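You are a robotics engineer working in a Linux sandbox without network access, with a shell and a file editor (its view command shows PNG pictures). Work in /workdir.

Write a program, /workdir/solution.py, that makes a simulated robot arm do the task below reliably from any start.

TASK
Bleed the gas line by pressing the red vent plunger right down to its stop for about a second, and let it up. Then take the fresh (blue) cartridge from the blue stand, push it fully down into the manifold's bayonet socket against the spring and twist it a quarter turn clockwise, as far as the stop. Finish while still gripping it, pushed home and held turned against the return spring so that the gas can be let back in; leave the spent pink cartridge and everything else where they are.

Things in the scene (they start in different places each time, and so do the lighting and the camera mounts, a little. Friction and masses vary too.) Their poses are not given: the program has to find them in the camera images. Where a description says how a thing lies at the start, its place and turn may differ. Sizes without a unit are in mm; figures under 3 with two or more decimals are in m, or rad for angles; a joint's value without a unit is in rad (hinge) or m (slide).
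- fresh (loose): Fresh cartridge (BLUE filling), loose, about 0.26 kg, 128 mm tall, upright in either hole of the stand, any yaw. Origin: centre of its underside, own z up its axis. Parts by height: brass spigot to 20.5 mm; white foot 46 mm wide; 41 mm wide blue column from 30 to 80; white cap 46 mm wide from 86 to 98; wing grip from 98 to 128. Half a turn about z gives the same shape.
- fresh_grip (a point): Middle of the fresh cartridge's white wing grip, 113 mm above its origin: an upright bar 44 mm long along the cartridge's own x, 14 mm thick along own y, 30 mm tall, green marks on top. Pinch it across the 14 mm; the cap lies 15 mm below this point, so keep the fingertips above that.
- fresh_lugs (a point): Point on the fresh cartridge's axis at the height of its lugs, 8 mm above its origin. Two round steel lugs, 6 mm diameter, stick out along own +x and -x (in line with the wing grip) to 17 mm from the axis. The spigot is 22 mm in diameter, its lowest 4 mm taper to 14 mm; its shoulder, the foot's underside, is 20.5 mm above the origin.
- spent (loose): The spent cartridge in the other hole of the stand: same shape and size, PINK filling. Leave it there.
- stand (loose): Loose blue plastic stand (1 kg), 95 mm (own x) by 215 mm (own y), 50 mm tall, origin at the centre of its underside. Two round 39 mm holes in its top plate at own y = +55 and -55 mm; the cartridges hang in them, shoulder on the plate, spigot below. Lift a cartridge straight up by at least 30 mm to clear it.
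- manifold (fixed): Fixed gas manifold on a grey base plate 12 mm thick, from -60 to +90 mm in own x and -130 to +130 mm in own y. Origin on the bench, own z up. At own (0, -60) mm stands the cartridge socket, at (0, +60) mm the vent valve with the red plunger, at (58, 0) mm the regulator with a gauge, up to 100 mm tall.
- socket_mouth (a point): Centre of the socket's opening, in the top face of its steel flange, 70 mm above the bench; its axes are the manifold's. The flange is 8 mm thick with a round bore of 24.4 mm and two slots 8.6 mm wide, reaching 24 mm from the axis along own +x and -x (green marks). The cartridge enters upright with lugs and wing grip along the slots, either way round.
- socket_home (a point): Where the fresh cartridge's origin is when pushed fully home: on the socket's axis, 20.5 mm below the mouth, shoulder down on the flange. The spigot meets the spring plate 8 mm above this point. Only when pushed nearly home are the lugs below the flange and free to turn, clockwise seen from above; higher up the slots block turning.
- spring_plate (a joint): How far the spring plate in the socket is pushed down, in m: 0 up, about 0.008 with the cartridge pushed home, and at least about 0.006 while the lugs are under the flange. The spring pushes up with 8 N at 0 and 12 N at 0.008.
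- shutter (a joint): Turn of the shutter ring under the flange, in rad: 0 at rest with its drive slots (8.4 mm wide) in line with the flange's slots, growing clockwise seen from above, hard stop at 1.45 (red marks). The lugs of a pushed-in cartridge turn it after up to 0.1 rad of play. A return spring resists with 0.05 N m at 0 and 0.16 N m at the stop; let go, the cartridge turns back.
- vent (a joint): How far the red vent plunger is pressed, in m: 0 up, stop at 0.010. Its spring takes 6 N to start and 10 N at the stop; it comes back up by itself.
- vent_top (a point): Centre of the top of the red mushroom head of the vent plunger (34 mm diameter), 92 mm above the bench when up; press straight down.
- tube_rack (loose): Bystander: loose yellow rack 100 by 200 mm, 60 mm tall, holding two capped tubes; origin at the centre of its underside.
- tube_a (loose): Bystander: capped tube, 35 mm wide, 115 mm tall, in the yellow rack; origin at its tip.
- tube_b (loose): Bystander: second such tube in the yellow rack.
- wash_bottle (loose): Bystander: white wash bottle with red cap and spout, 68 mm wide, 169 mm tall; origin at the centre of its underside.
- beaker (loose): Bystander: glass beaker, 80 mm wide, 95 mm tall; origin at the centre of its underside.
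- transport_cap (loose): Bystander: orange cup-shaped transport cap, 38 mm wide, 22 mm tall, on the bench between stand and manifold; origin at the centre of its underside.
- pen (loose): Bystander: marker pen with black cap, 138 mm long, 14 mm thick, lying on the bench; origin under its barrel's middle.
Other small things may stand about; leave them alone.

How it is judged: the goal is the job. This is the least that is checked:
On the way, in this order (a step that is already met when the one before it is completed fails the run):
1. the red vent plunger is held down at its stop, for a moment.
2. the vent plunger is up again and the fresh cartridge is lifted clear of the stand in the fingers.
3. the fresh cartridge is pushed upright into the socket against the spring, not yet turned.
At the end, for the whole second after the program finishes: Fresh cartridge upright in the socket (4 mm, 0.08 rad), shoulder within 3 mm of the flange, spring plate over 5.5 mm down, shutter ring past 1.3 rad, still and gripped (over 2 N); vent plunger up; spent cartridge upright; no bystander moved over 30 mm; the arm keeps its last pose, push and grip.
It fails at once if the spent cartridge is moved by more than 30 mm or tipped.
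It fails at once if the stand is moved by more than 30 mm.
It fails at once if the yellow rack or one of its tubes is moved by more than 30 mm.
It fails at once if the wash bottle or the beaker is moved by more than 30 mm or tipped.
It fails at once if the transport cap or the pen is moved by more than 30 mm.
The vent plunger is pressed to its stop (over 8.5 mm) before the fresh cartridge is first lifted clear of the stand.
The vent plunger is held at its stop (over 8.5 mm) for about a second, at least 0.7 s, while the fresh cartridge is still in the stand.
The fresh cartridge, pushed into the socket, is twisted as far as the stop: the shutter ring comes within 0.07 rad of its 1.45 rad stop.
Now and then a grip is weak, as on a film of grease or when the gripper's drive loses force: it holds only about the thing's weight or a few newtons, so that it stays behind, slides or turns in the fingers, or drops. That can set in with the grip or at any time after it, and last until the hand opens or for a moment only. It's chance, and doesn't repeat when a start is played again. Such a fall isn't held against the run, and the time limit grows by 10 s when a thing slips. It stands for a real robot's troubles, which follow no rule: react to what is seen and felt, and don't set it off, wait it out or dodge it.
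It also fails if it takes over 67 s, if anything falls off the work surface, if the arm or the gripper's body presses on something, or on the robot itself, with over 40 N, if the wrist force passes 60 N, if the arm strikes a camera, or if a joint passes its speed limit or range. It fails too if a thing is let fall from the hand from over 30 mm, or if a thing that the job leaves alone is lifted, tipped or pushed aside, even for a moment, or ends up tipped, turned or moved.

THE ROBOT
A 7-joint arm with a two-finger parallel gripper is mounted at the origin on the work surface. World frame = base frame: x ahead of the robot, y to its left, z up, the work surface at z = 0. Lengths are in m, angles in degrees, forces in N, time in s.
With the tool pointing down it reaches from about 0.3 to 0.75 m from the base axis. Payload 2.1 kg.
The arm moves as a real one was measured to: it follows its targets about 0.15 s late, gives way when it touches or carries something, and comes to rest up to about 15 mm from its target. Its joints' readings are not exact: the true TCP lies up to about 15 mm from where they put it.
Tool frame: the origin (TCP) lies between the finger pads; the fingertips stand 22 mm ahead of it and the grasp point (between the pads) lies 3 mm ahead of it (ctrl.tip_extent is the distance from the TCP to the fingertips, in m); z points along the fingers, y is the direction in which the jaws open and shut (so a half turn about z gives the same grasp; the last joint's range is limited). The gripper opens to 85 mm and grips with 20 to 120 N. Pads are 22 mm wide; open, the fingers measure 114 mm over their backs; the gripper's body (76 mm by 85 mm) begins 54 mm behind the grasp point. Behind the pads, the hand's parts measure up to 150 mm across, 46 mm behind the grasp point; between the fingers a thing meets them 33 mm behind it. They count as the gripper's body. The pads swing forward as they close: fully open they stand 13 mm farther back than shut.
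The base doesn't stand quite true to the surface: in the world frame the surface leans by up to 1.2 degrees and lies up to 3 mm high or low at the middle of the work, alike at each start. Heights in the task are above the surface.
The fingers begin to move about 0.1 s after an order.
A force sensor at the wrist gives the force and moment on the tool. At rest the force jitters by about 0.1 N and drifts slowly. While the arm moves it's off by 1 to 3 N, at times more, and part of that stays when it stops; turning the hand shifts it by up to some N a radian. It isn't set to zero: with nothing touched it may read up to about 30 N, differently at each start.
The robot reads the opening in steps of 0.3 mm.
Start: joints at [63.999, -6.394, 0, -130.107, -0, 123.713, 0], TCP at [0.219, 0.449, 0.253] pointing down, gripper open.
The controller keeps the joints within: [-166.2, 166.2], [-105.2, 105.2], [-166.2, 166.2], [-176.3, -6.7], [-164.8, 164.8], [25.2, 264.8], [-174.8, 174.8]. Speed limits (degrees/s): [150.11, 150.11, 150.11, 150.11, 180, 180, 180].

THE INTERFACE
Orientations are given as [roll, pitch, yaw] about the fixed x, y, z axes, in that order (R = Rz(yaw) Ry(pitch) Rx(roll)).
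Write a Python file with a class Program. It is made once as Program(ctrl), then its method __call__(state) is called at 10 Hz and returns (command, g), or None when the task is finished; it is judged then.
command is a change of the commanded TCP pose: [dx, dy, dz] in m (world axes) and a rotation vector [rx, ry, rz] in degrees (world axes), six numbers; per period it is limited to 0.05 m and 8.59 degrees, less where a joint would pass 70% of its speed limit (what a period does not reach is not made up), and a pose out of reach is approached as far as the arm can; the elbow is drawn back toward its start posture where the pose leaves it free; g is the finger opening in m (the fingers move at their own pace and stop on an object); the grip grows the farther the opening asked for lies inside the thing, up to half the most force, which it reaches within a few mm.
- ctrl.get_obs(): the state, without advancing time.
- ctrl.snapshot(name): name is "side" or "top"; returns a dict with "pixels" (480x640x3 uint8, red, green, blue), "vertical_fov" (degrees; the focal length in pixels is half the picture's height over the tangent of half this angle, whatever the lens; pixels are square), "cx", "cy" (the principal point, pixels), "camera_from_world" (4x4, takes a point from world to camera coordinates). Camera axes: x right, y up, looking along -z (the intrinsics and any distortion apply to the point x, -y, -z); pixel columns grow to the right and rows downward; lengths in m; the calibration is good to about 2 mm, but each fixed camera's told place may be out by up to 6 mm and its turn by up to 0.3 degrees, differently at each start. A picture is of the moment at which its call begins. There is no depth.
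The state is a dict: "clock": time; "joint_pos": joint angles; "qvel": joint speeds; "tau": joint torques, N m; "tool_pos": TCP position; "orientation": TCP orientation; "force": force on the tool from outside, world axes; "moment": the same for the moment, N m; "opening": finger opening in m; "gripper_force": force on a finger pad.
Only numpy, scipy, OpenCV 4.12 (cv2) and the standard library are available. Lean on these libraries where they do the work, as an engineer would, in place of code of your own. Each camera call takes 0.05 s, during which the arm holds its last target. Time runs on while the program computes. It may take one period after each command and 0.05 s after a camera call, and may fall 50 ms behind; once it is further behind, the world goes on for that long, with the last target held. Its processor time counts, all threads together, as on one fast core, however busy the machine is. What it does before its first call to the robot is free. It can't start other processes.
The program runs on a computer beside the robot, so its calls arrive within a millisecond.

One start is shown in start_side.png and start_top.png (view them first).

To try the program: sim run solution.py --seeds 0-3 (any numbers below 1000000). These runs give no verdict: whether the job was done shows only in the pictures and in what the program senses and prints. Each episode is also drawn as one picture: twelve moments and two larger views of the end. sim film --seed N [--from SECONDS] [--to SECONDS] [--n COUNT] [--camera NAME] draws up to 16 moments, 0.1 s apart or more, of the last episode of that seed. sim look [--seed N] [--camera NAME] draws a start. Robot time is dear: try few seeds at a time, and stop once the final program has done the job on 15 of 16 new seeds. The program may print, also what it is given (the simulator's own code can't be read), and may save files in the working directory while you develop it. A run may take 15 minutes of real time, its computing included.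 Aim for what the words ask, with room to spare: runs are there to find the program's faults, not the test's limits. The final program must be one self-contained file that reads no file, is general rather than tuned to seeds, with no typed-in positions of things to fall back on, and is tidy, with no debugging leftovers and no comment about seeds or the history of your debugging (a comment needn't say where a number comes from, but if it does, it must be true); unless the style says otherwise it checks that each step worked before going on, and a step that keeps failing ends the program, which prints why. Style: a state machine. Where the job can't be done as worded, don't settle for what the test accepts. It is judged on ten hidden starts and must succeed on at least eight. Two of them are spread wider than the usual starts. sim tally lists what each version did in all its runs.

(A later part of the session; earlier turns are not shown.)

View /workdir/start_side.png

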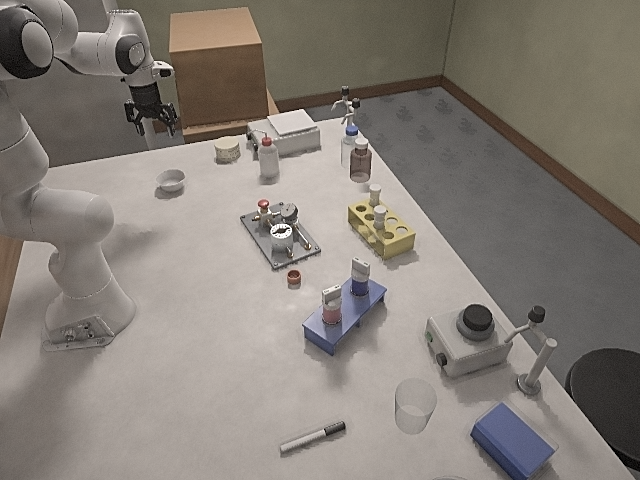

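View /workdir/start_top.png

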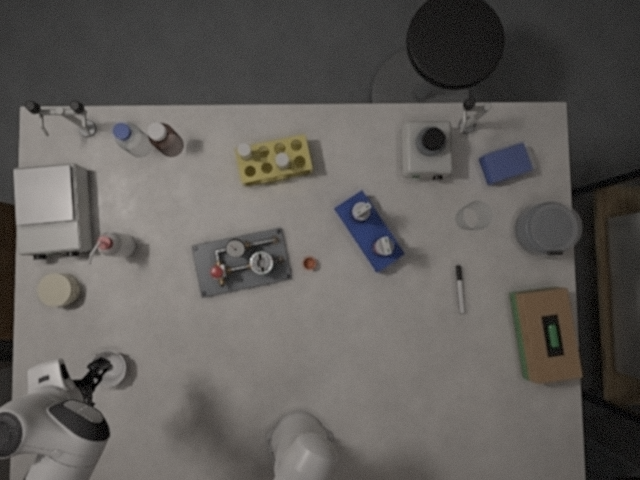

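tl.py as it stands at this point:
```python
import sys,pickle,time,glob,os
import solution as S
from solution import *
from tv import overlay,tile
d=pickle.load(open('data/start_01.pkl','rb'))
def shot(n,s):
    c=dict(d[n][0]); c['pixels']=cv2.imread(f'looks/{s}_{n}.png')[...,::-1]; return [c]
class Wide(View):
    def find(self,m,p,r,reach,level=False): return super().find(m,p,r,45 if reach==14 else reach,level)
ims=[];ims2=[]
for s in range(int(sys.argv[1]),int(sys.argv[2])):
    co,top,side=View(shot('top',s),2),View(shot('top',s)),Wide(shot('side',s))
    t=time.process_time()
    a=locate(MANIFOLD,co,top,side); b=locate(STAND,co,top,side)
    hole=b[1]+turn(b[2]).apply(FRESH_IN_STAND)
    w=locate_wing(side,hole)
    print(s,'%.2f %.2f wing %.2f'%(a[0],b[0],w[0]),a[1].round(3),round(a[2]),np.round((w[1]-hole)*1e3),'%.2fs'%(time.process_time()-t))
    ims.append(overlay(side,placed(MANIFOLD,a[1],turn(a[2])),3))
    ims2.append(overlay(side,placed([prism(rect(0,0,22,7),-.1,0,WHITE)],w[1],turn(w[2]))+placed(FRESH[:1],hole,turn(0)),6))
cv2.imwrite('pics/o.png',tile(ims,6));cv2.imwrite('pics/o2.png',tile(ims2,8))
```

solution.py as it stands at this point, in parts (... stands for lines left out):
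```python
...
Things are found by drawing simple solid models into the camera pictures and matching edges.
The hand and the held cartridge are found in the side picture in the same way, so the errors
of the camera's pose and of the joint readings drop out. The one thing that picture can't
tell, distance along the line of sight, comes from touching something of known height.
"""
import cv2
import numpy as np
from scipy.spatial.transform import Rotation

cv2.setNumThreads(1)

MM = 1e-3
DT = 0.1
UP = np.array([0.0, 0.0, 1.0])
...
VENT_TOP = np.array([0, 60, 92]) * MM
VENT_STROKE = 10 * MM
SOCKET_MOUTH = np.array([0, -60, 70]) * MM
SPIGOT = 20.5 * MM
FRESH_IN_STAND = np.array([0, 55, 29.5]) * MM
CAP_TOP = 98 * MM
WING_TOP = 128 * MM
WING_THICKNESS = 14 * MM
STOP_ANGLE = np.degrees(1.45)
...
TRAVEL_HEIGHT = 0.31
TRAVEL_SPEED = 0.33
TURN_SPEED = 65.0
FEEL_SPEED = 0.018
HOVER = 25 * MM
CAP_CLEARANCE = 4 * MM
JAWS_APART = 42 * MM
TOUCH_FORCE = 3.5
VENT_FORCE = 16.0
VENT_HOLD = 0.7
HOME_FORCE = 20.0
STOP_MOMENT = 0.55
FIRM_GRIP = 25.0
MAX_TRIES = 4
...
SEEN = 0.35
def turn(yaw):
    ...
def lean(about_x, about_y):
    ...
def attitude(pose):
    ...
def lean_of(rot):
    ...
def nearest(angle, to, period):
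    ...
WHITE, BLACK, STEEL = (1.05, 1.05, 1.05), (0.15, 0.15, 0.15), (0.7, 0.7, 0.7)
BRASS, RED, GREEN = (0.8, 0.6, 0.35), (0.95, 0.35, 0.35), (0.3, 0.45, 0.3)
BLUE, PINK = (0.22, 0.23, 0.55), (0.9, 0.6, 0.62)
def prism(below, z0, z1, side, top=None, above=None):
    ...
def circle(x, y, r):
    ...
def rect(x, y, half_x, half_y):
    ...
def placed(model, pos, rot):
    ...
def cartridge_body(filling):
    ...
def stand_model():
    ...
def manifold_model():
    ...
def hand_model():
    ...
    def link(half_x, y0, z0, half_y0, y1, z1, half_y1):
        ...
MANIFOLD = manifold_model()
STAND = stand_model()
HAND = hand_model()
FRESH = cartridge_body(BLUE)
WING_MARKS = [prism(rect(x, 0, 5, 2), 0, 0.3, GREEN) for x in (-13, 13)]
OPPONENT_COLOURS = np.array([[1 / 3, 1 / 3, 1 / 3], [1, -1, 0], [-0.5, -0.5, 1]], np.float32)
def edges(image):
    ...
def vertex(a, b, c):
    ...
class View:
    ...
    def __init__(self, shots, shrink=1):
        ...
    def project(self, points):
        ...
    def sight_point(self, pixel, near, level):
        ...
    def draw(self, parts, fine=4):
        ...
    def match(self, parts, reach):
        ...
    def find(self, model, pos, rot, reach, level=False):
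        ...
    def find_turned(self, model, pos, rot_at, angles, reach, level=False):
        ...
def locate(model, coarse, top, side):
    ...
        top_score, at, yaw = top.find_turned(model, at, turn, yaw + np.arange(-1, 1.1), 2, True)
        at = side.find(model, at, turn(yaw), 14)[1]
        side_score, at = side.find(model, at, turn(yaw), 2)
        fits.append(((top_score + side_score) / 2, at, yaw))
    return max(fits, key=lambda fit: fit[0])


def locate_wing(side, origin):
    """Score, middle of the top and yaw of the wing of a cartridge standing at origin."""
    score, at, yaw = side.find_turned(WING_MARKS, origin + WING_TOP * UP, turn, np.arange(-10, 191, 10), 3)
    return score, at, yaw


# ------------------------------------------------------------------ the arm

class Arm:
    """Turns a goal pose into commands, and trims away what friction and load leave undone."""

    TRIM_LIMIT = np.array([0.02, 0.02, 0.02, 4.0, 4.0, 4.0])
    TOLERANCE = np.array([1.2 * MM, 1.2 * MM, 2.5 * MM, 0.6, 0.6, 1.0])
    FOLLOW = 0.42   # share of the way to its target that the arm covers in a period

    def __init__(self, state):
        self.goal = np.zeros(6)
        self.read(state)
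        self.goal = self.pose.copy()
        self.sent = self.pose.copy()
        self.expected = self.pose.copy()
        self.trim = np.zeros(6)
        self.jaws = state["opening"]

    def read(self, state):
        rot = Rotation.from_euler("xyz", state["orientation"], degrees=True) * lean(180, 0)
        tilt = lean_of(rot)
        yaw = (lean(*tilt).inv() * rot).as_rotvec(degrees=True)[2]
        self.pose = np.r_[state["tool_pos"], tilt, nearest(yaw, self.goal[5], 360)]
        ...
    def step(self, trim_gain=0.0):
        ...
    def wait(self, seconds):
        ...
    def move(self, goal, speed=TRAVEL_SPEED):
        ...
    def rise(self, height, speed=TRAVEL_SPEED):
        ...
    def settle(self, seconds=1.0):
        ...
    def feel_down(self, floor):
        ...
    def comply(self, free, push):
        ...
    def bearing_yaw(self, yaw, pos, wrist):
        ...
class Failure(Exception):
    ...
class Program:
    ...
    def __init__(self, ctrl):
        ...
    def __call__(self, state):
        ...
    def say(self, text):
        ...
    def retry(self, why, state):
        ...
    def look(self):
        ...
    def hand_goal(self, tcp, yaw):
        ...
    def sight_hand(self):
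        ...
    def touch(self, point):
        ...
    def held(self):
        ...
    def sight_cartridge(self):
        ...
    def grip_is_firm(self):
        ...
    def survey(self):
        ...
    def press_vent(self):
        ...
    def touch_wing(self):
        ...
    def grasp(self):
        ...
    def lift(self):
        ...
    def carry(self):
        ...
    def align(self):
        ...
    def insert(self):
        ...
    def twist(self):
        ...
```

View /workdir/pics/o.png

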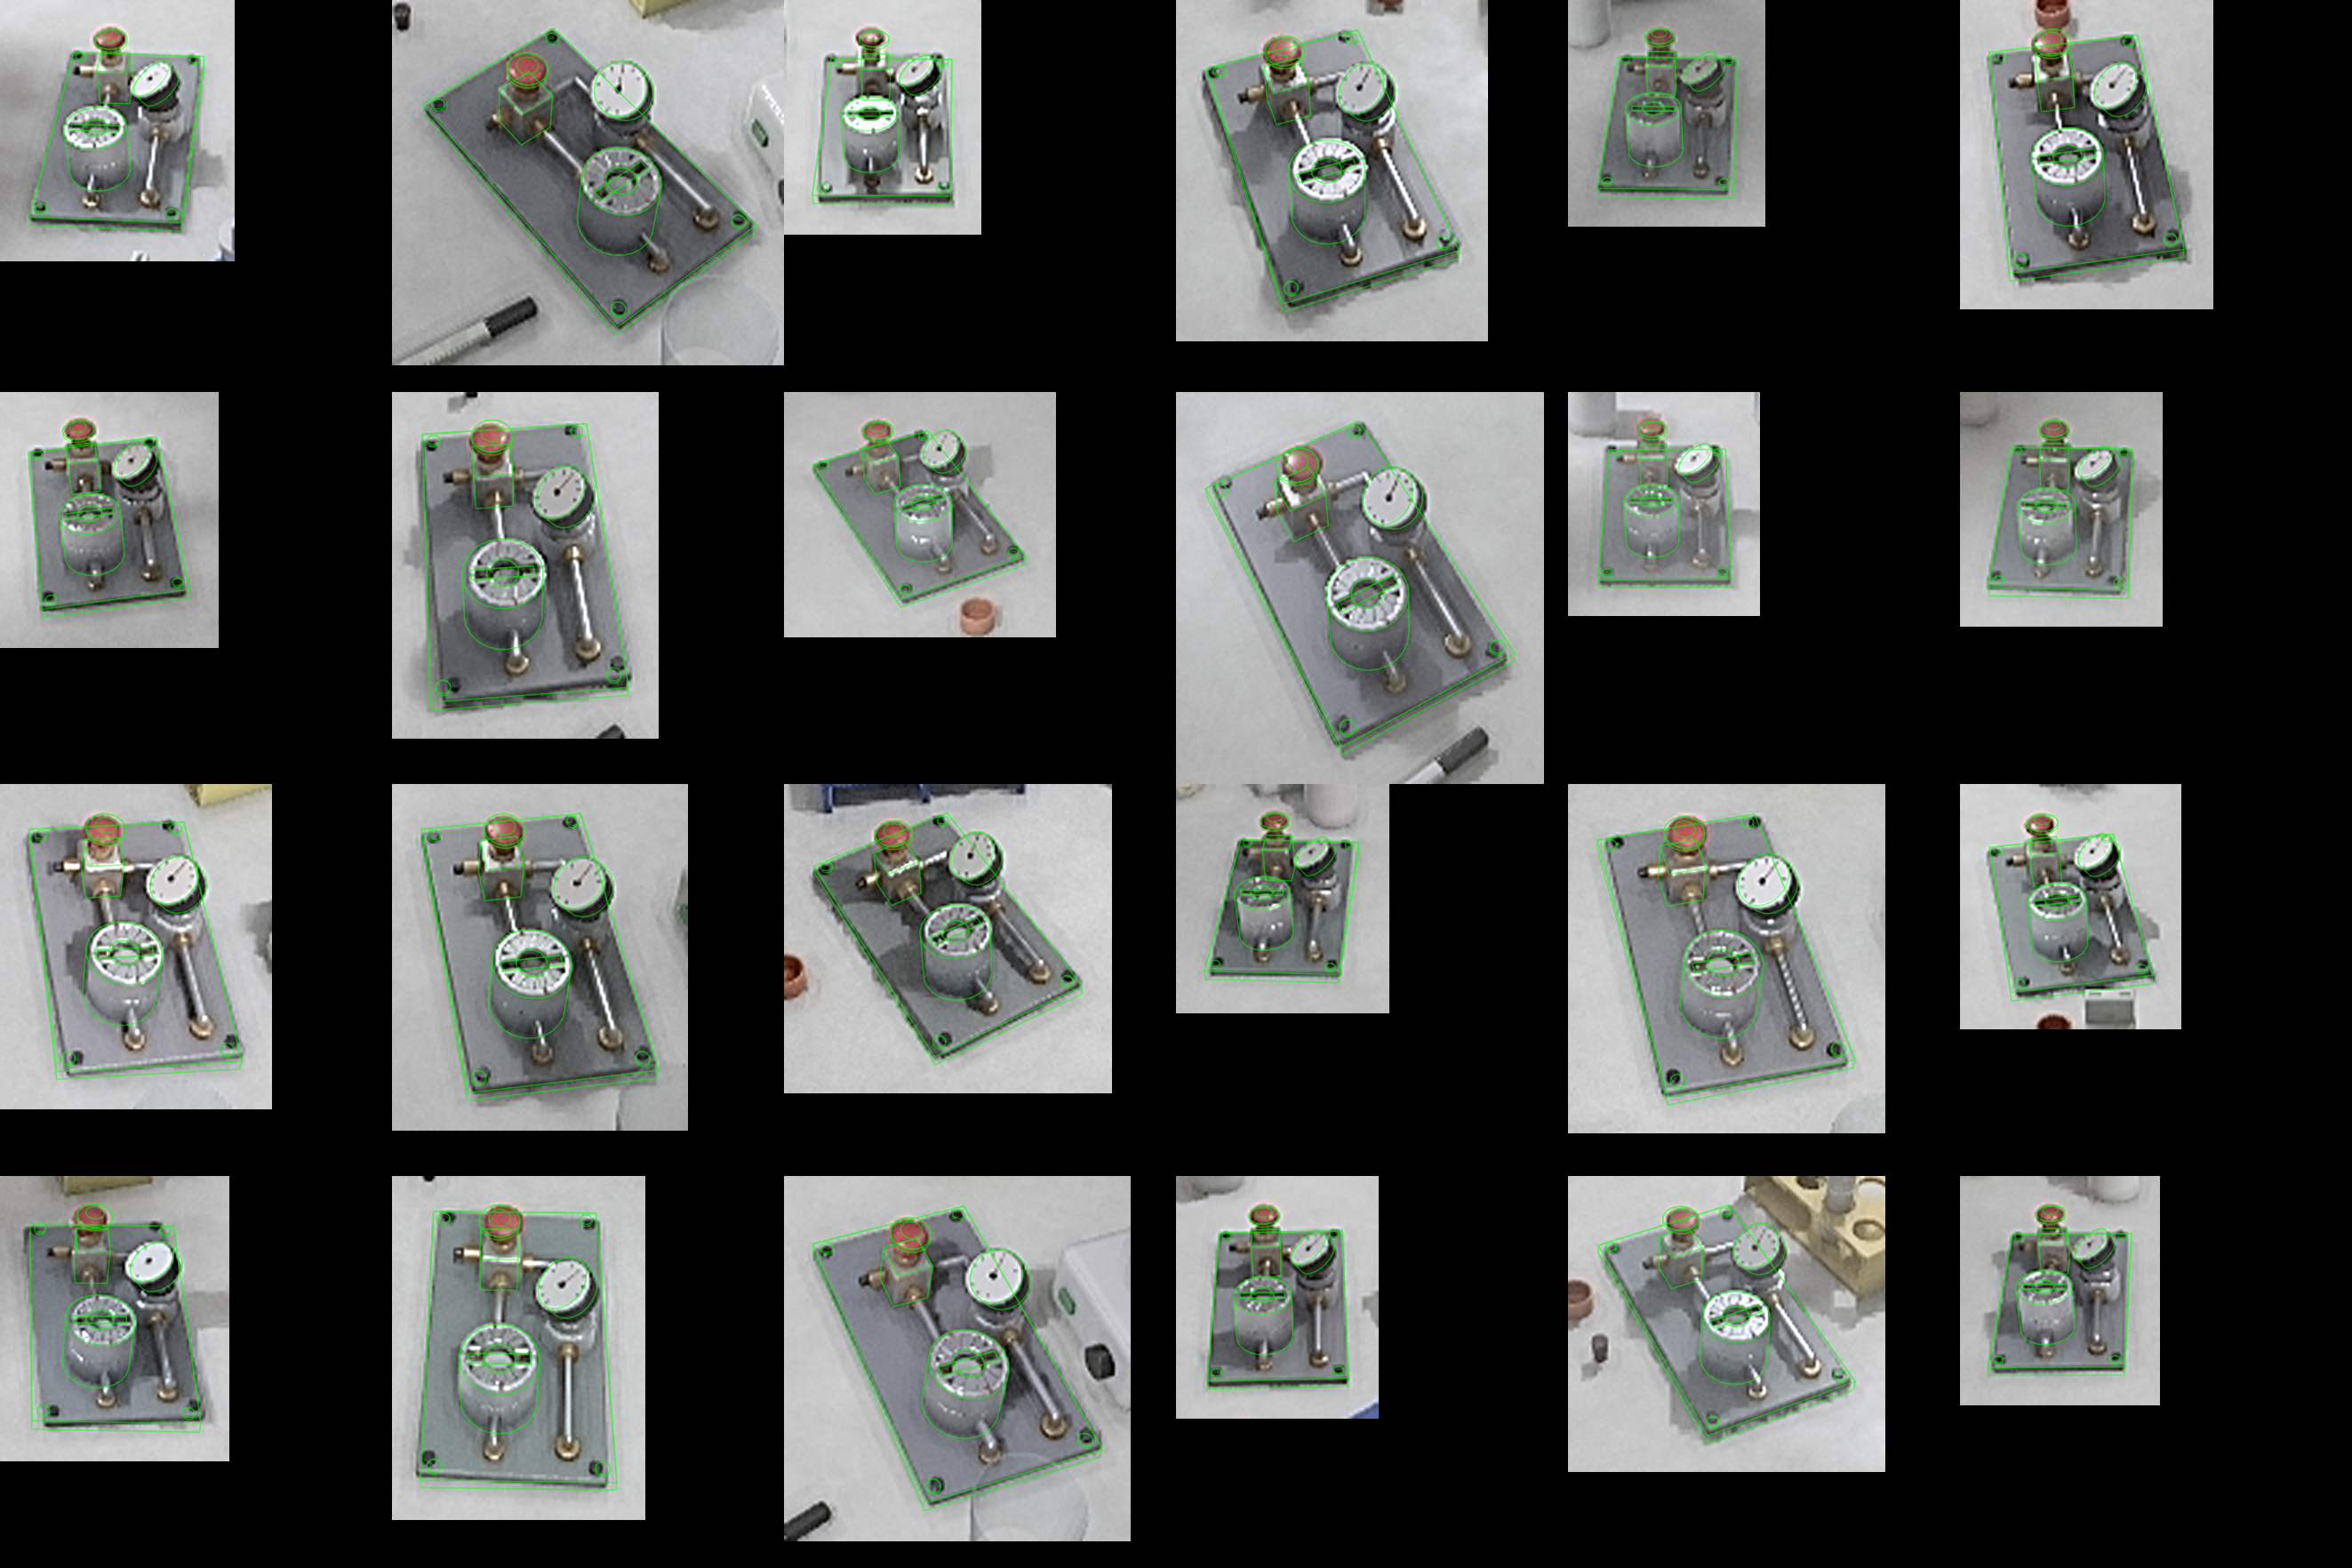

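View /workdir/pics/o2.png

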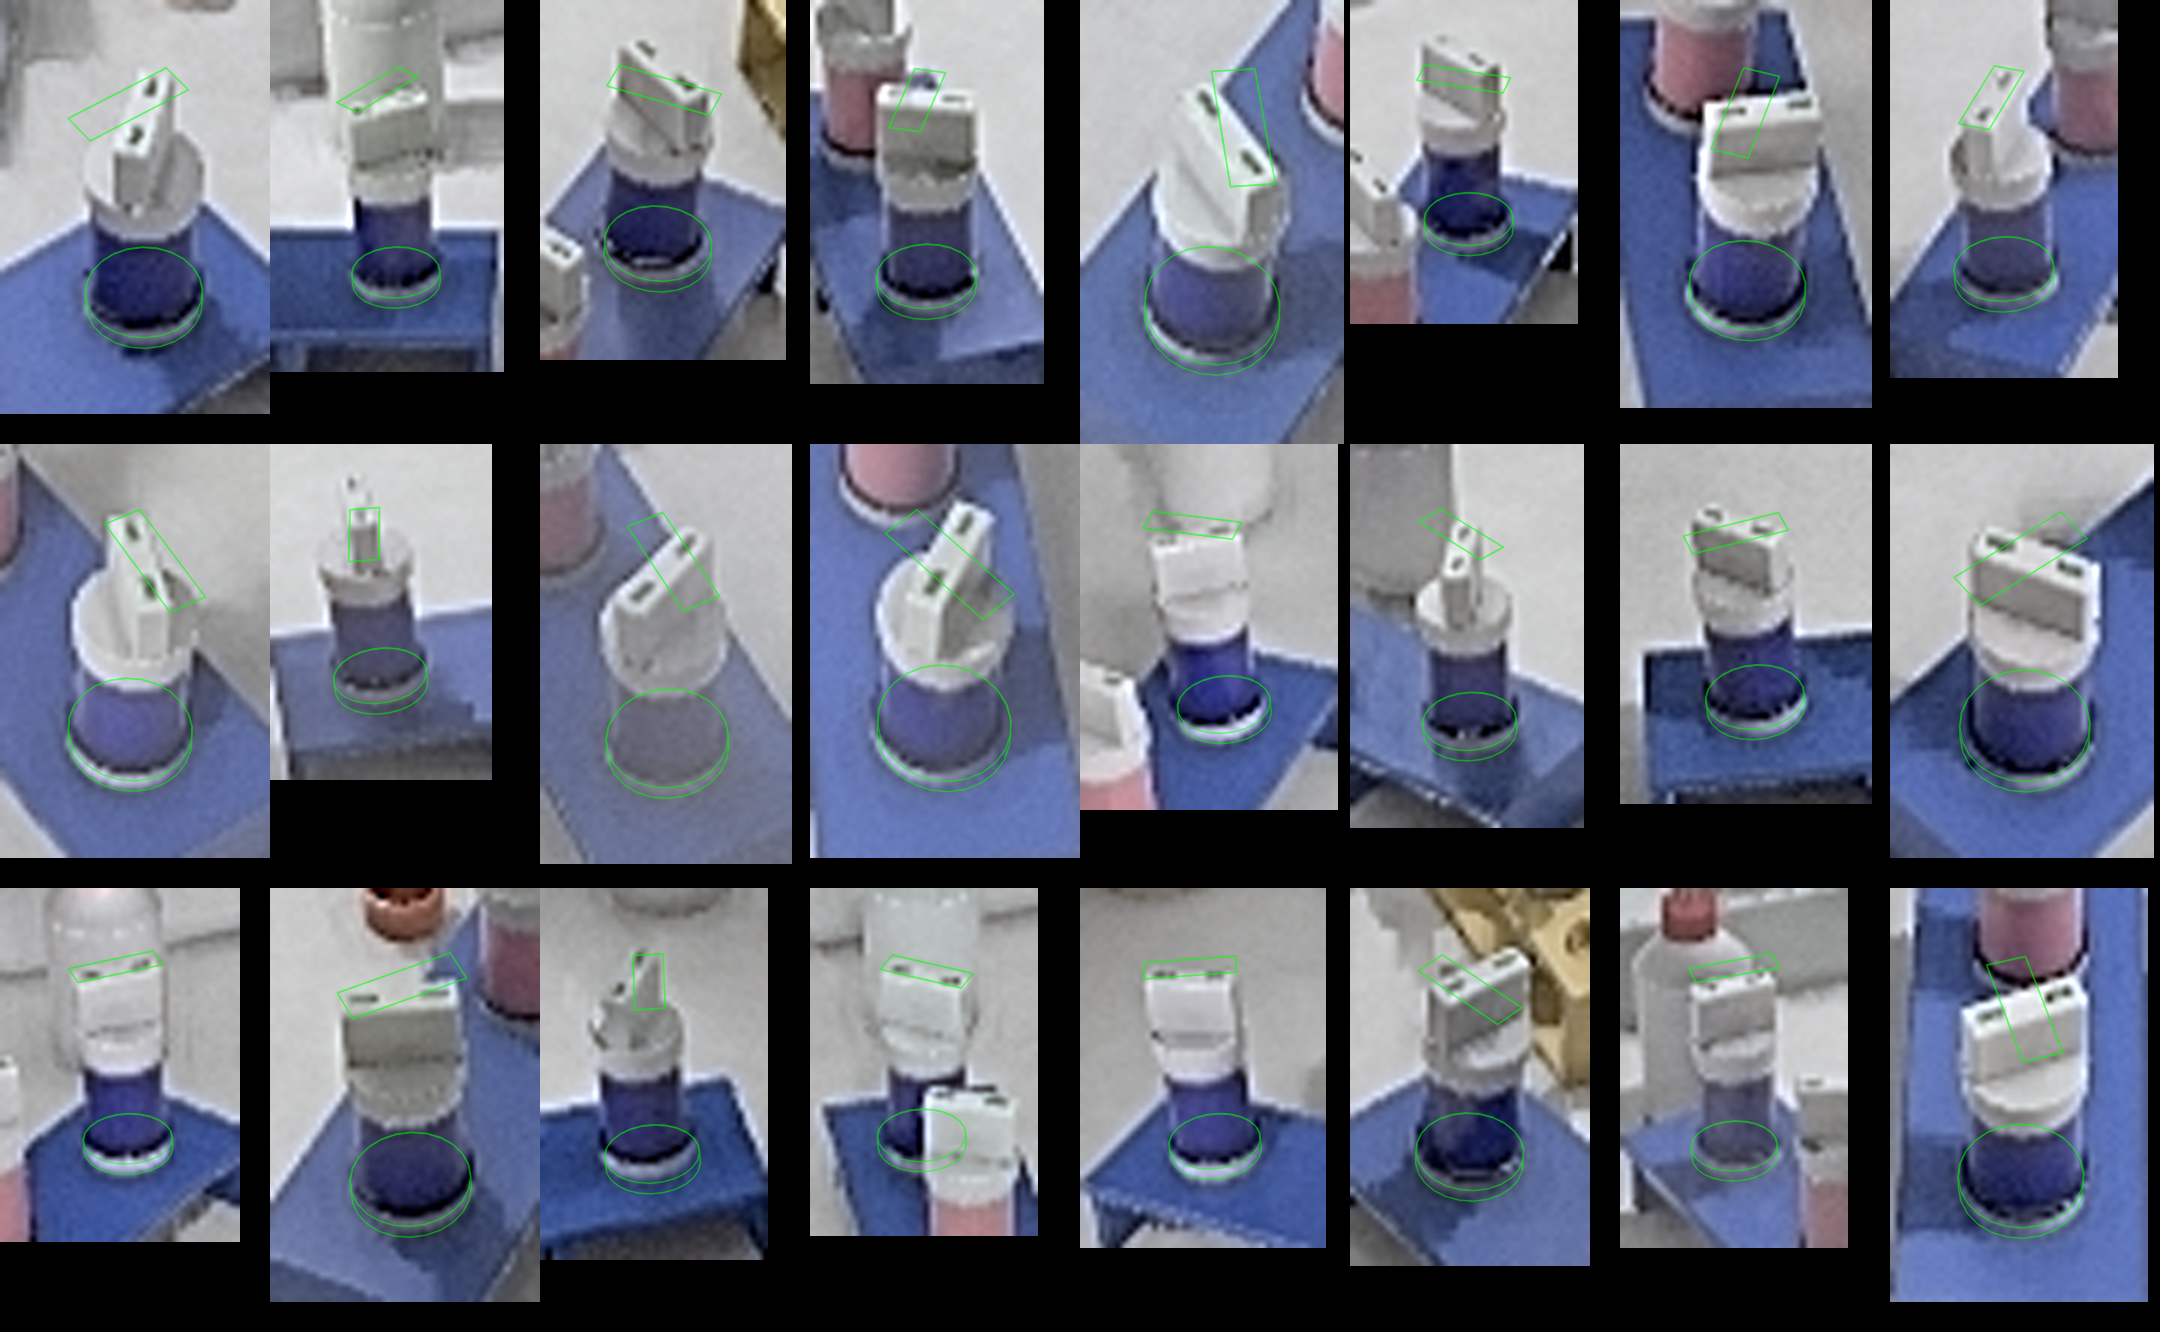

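```bash
cd /workdir; python3 - <<'E'
import re
s=open('solution.py').read()
a=s.index('def locate_wing'); b=s.index('# ------------------------------------------------------------------ the arm')
s=s[:a]+'''def locate_wing(side, origin):
    """Contrast, middle of the top and yaw of the wing of a cartridge standing at origin.

    The wing is white on white, so this goes by its two green marks: each must be darker
    than the wing's top on every side of it.
    """
    top = origin + WING_TOP * UP
    mark = [(10, 0), (13, 0), (16, 0)]
    around = [(2, 0), (10, 5), (16, 5), (10, -5), (16, -5), (21, 0)]
    points = np.c_[mark + around, np.zeros(9)] * MM
    yaws = np.arange(0, 180, 3)
    pixels = np.array([[side.project(top + turn(yaw + half).apply(points)) for half in (0, 180)] for yaw in yaws])
    shifts = np.mgrid[-3:3.1:1 / 3, -3:3.1:1 / 3].reshape(2, -1).T
    pixels = pixels + shifts[:, None, None, None]
    not_green = side.image @ np.float32([0.75, -0.5, 0.75])
    values = map_coordinates(not_green, [pixels[..., 1], pixels[..., 0]], order=1)
    rim = values[..., len(mark):]
    contrast = (rim.min(-1) + rim.mean(-1)) / 2 - values[..., :len(mark)].mean(-1)
    score = (contrast.min(-1) + contrast.mean(-1)) / 2
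    i, j = np.unravel_index(score.argmax(), score.shape)
    return score[i, j], side.sight_point(side.project(top) + shifts[i], top, False), float(yaws[j])


'''+s[b:]
s=s.replace('from scipy.spatial','from scipy.ndimage import map_coordinates\nfrom scipy.spatial')
s=re.sub(r'WING_MARKS = .*\n','',s)
open('solution.py','w').write(s)
E
for s in $(seq 24 47); do for c in side top; do f=$(sim look --seed $s --camera $c | sed 's/picture: //'); mv $f looks/${s}_$c.png; done; done
sed -i "s/tile(ims2,8)/tile(ims2,12)/; s/turn(0)),6))/turn(0)),5))/" tl.py; python3 tl.py 0 48
```

View /workdir/pics/o2.png

```text
0 0.69 0.67 wing 0.51 [ 0.443  0.103 -0.001] 340 [  1.   0. 128.] 0.86s
1 0.76 0.61 wing 0.10 [ 0.576 -0.314 -0.003] 19 [ -4.   3. 131.] 0.88s
2 0.73 0.59 wing 0.41 [0.577 0.242 0.01 ] 342 [ -2.   0. 127.] 0.85s
3 0.68 0.61 wing 0.13 [ 0.458 -0.218  0.005] 2 [ -5.   5. 134.] 0.83s
4 0.61 0.63 wing 0.53 [0.578 0.279 0.016] 342 [ -0.  -1. 127.] 0.89s
5 0.78 0.67 wing 0.20 [ 0.454 -0.146 -0.013] -8 [  6.  -7. 121.] 0.81s
6 0.73 0.67 wing 0.33 [ 0.434  0.149 -0.005] -6 [  2.  -1. 128.] 0.80s
7 0.67 0.66 wing 0.31 [ 0.474 -0.291  0.015] 347 [  0.  -2. 126.] 0.83s
8 0.75 0.68 wing 0.37 [ 0.536  0.189 -0.018] 9 [ -0.  -2. 127.] 0.82s
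9 0.67 0.56 wing 0.18 [ 0.417 -0.321 -0.005] 12 [  2.   1. 130.] 0.83s
10 0.64 0.58 wing 0.38 [ 0.616  0.286 -0.005] 343 [  2.  -2. 127.] 0.84s
11 0.66 0.65 wing 0.44 [0.581 0.214 0.008] 341 [ -3.  -2. 126.] 0.81s
12 0.68 0.68 wing 0.10 [ 0.609 -0.261 -0.007] 346 [ -5.   1. 128.] 0.87s
13 0.72 0.47 wing 0.26 [ 0.581 -0.315 -0.008] -10 [  3.  -0. 129.] 0.85s
14 0.77 0.68 wing 0.32 [ 0.457 -0.117 -0.009] 13 [  1.   0. 129.] 0.83s
15 0.68 0.62 wing 0.49 [ 0.479  0.311 -0.003] 340 [  3.  -3. 126.] 0.83s
16 0.70 0.68 wing 0.20 [ 0.576 -0.298  0.016] -5 [ -1.  -1. 126.] 0.82s
17 0.71 0.59 wing 0.27 [0.535 0.191 0.012] -7 [ -0.  -0. 128.] 0.81s
18 0.68 0.70 wing 0.29 [ 0.659 -0.115  0.01 ] 341 [ -2.   3. 131.] 0.78s
19 0.69 0.67 wing 0.29 [ 0.506 -0.31  -0.015] 342 [  6.  -3. 125.] 0.80s
20 0.68 0.70 wing 0.18 [ 0.633 -0.336 -0.008] 0 [ -1.   0. 128.] 0.81s
21 0.73 0.61 wing 0.25 [ 0.541  0.182 -0.018] 344 [  0.   1. 129.] 0.80s
22 0.64 0.58 wing 0.08 [ 0.595 -0.117 -0.011] 7 [-10.  -2. 121.] 0.81s
23 0.75 0.72 wing 0.45 [0.504 0.29  0.003] 343 [  0.  -2. 126.] 0.82s
24 0.75 0.59 wing 0.18 [ 0.602 -0.29   0.014] -2 [ -0.   0. 128.] 0.80s
25 0.64 0.61 wing 0.45 [ 0.501  0.272 -0.002] -4 [  1.  -1. 128.] 0.85s
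26 0.68 0.60 wing 0.43 [ 0.495  0.306 -0.006] 7 [  1.  -4. 125.] 0.89s
27 0.70 0.64 wing 0.14 [ 0.55  -0.126 -0.002] -8 [ -1.  -0. 127.] 0.86s
28 0.71 0.65 wing 0.40 [0.528 0.182 0.009] 340 [  5.  -4. 126.] 0.86s
29 0.77 0.58 wing 0.44 [0.569 0.312 0.   ] 351 [ -2.   1. 128.] 0.84s
30 0.69 0.71 wing 0.66 [ 0.387  0.177 -0.02 ] 5 [ -2.   2. 129.] 0.83s
31 0.67 0.66 wing 0.14 [ 0.566 -0.175 -0.008] -3 [ -3.  -2. 125.] 0.83s
32 0.67 0.52 wing 0.17 [ 0.54  -0.235 -0.012] -6 [  4.  -0. 130.] 0.78s
33 0.56 0.62 wing 0.29 [ 0.511 -0.314  0.009] -10 [  4.  -0. 129.] 0.83s
34 0.71 0.62 wing 0.29 [0.5   0.178 0.015] 5 [  0.   0. 129.] 0.81s
35 0.67 0.57 wing 0.36 [ 0.536 -0.296  0.   ] 18 [  3.   1. 129.] 0.81s
36 0.71 0.66 wing 0.39 [ 0.581  0.158 -0.027] -5 [  0.  -2. 126.] 0.85s
37 0.61 0.59 wing 0.20 [ 0.414 -0.275  0.012] 9 [ -1.   1. 129.] 0.86s
38 0.71 0.59 wing 0.47 [0.593 0.212 0.007] 4 [  3.  -2. 127.] 0.85s
39 0.71 0.60 wing 0.20 [ 0.585 -0.219 -0.015] -7 [ -1.   1. 130.] 0.82s
40 0.77 0.56 wing 0.37 [ 0.433 -0.101  0.004] 342 [  2.   1. 130.] 0.83s
41 0.69 0.59 wing 0.37 [ 0.456  0.337 -0.012] 13 [  4.   0. 130.] 0.85s
42 0.62 0.63 wing 0.41 [ 0.546  0.263 -0.029] 6 [  2.  -1. 128.] 0.84s
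43 0.76 0.70 wing 0.41 [ 0.418  0.254 -0.02 ] 12 [  1.  -1. 127.] 0.88s
44 0.75 0.54 wing 0.30 [0.531 0.179 0.021] 20 [ -0.   2. 130.] 0.88s
45 0.73 0.71 wing 0.49 [0.463 0.179 0.013] 12 [ -1.  -2. 125.] 0.86s
46 0.73 0.70 wing 0.49 [0.48  0.222 0.   ] 5 [  2.  -2. 127.] 0.85s
47 0.76 0.66 wing 0.36 [0.524 0.252 0.008] 345 [ -1.   2. 129.] 0.80s
```

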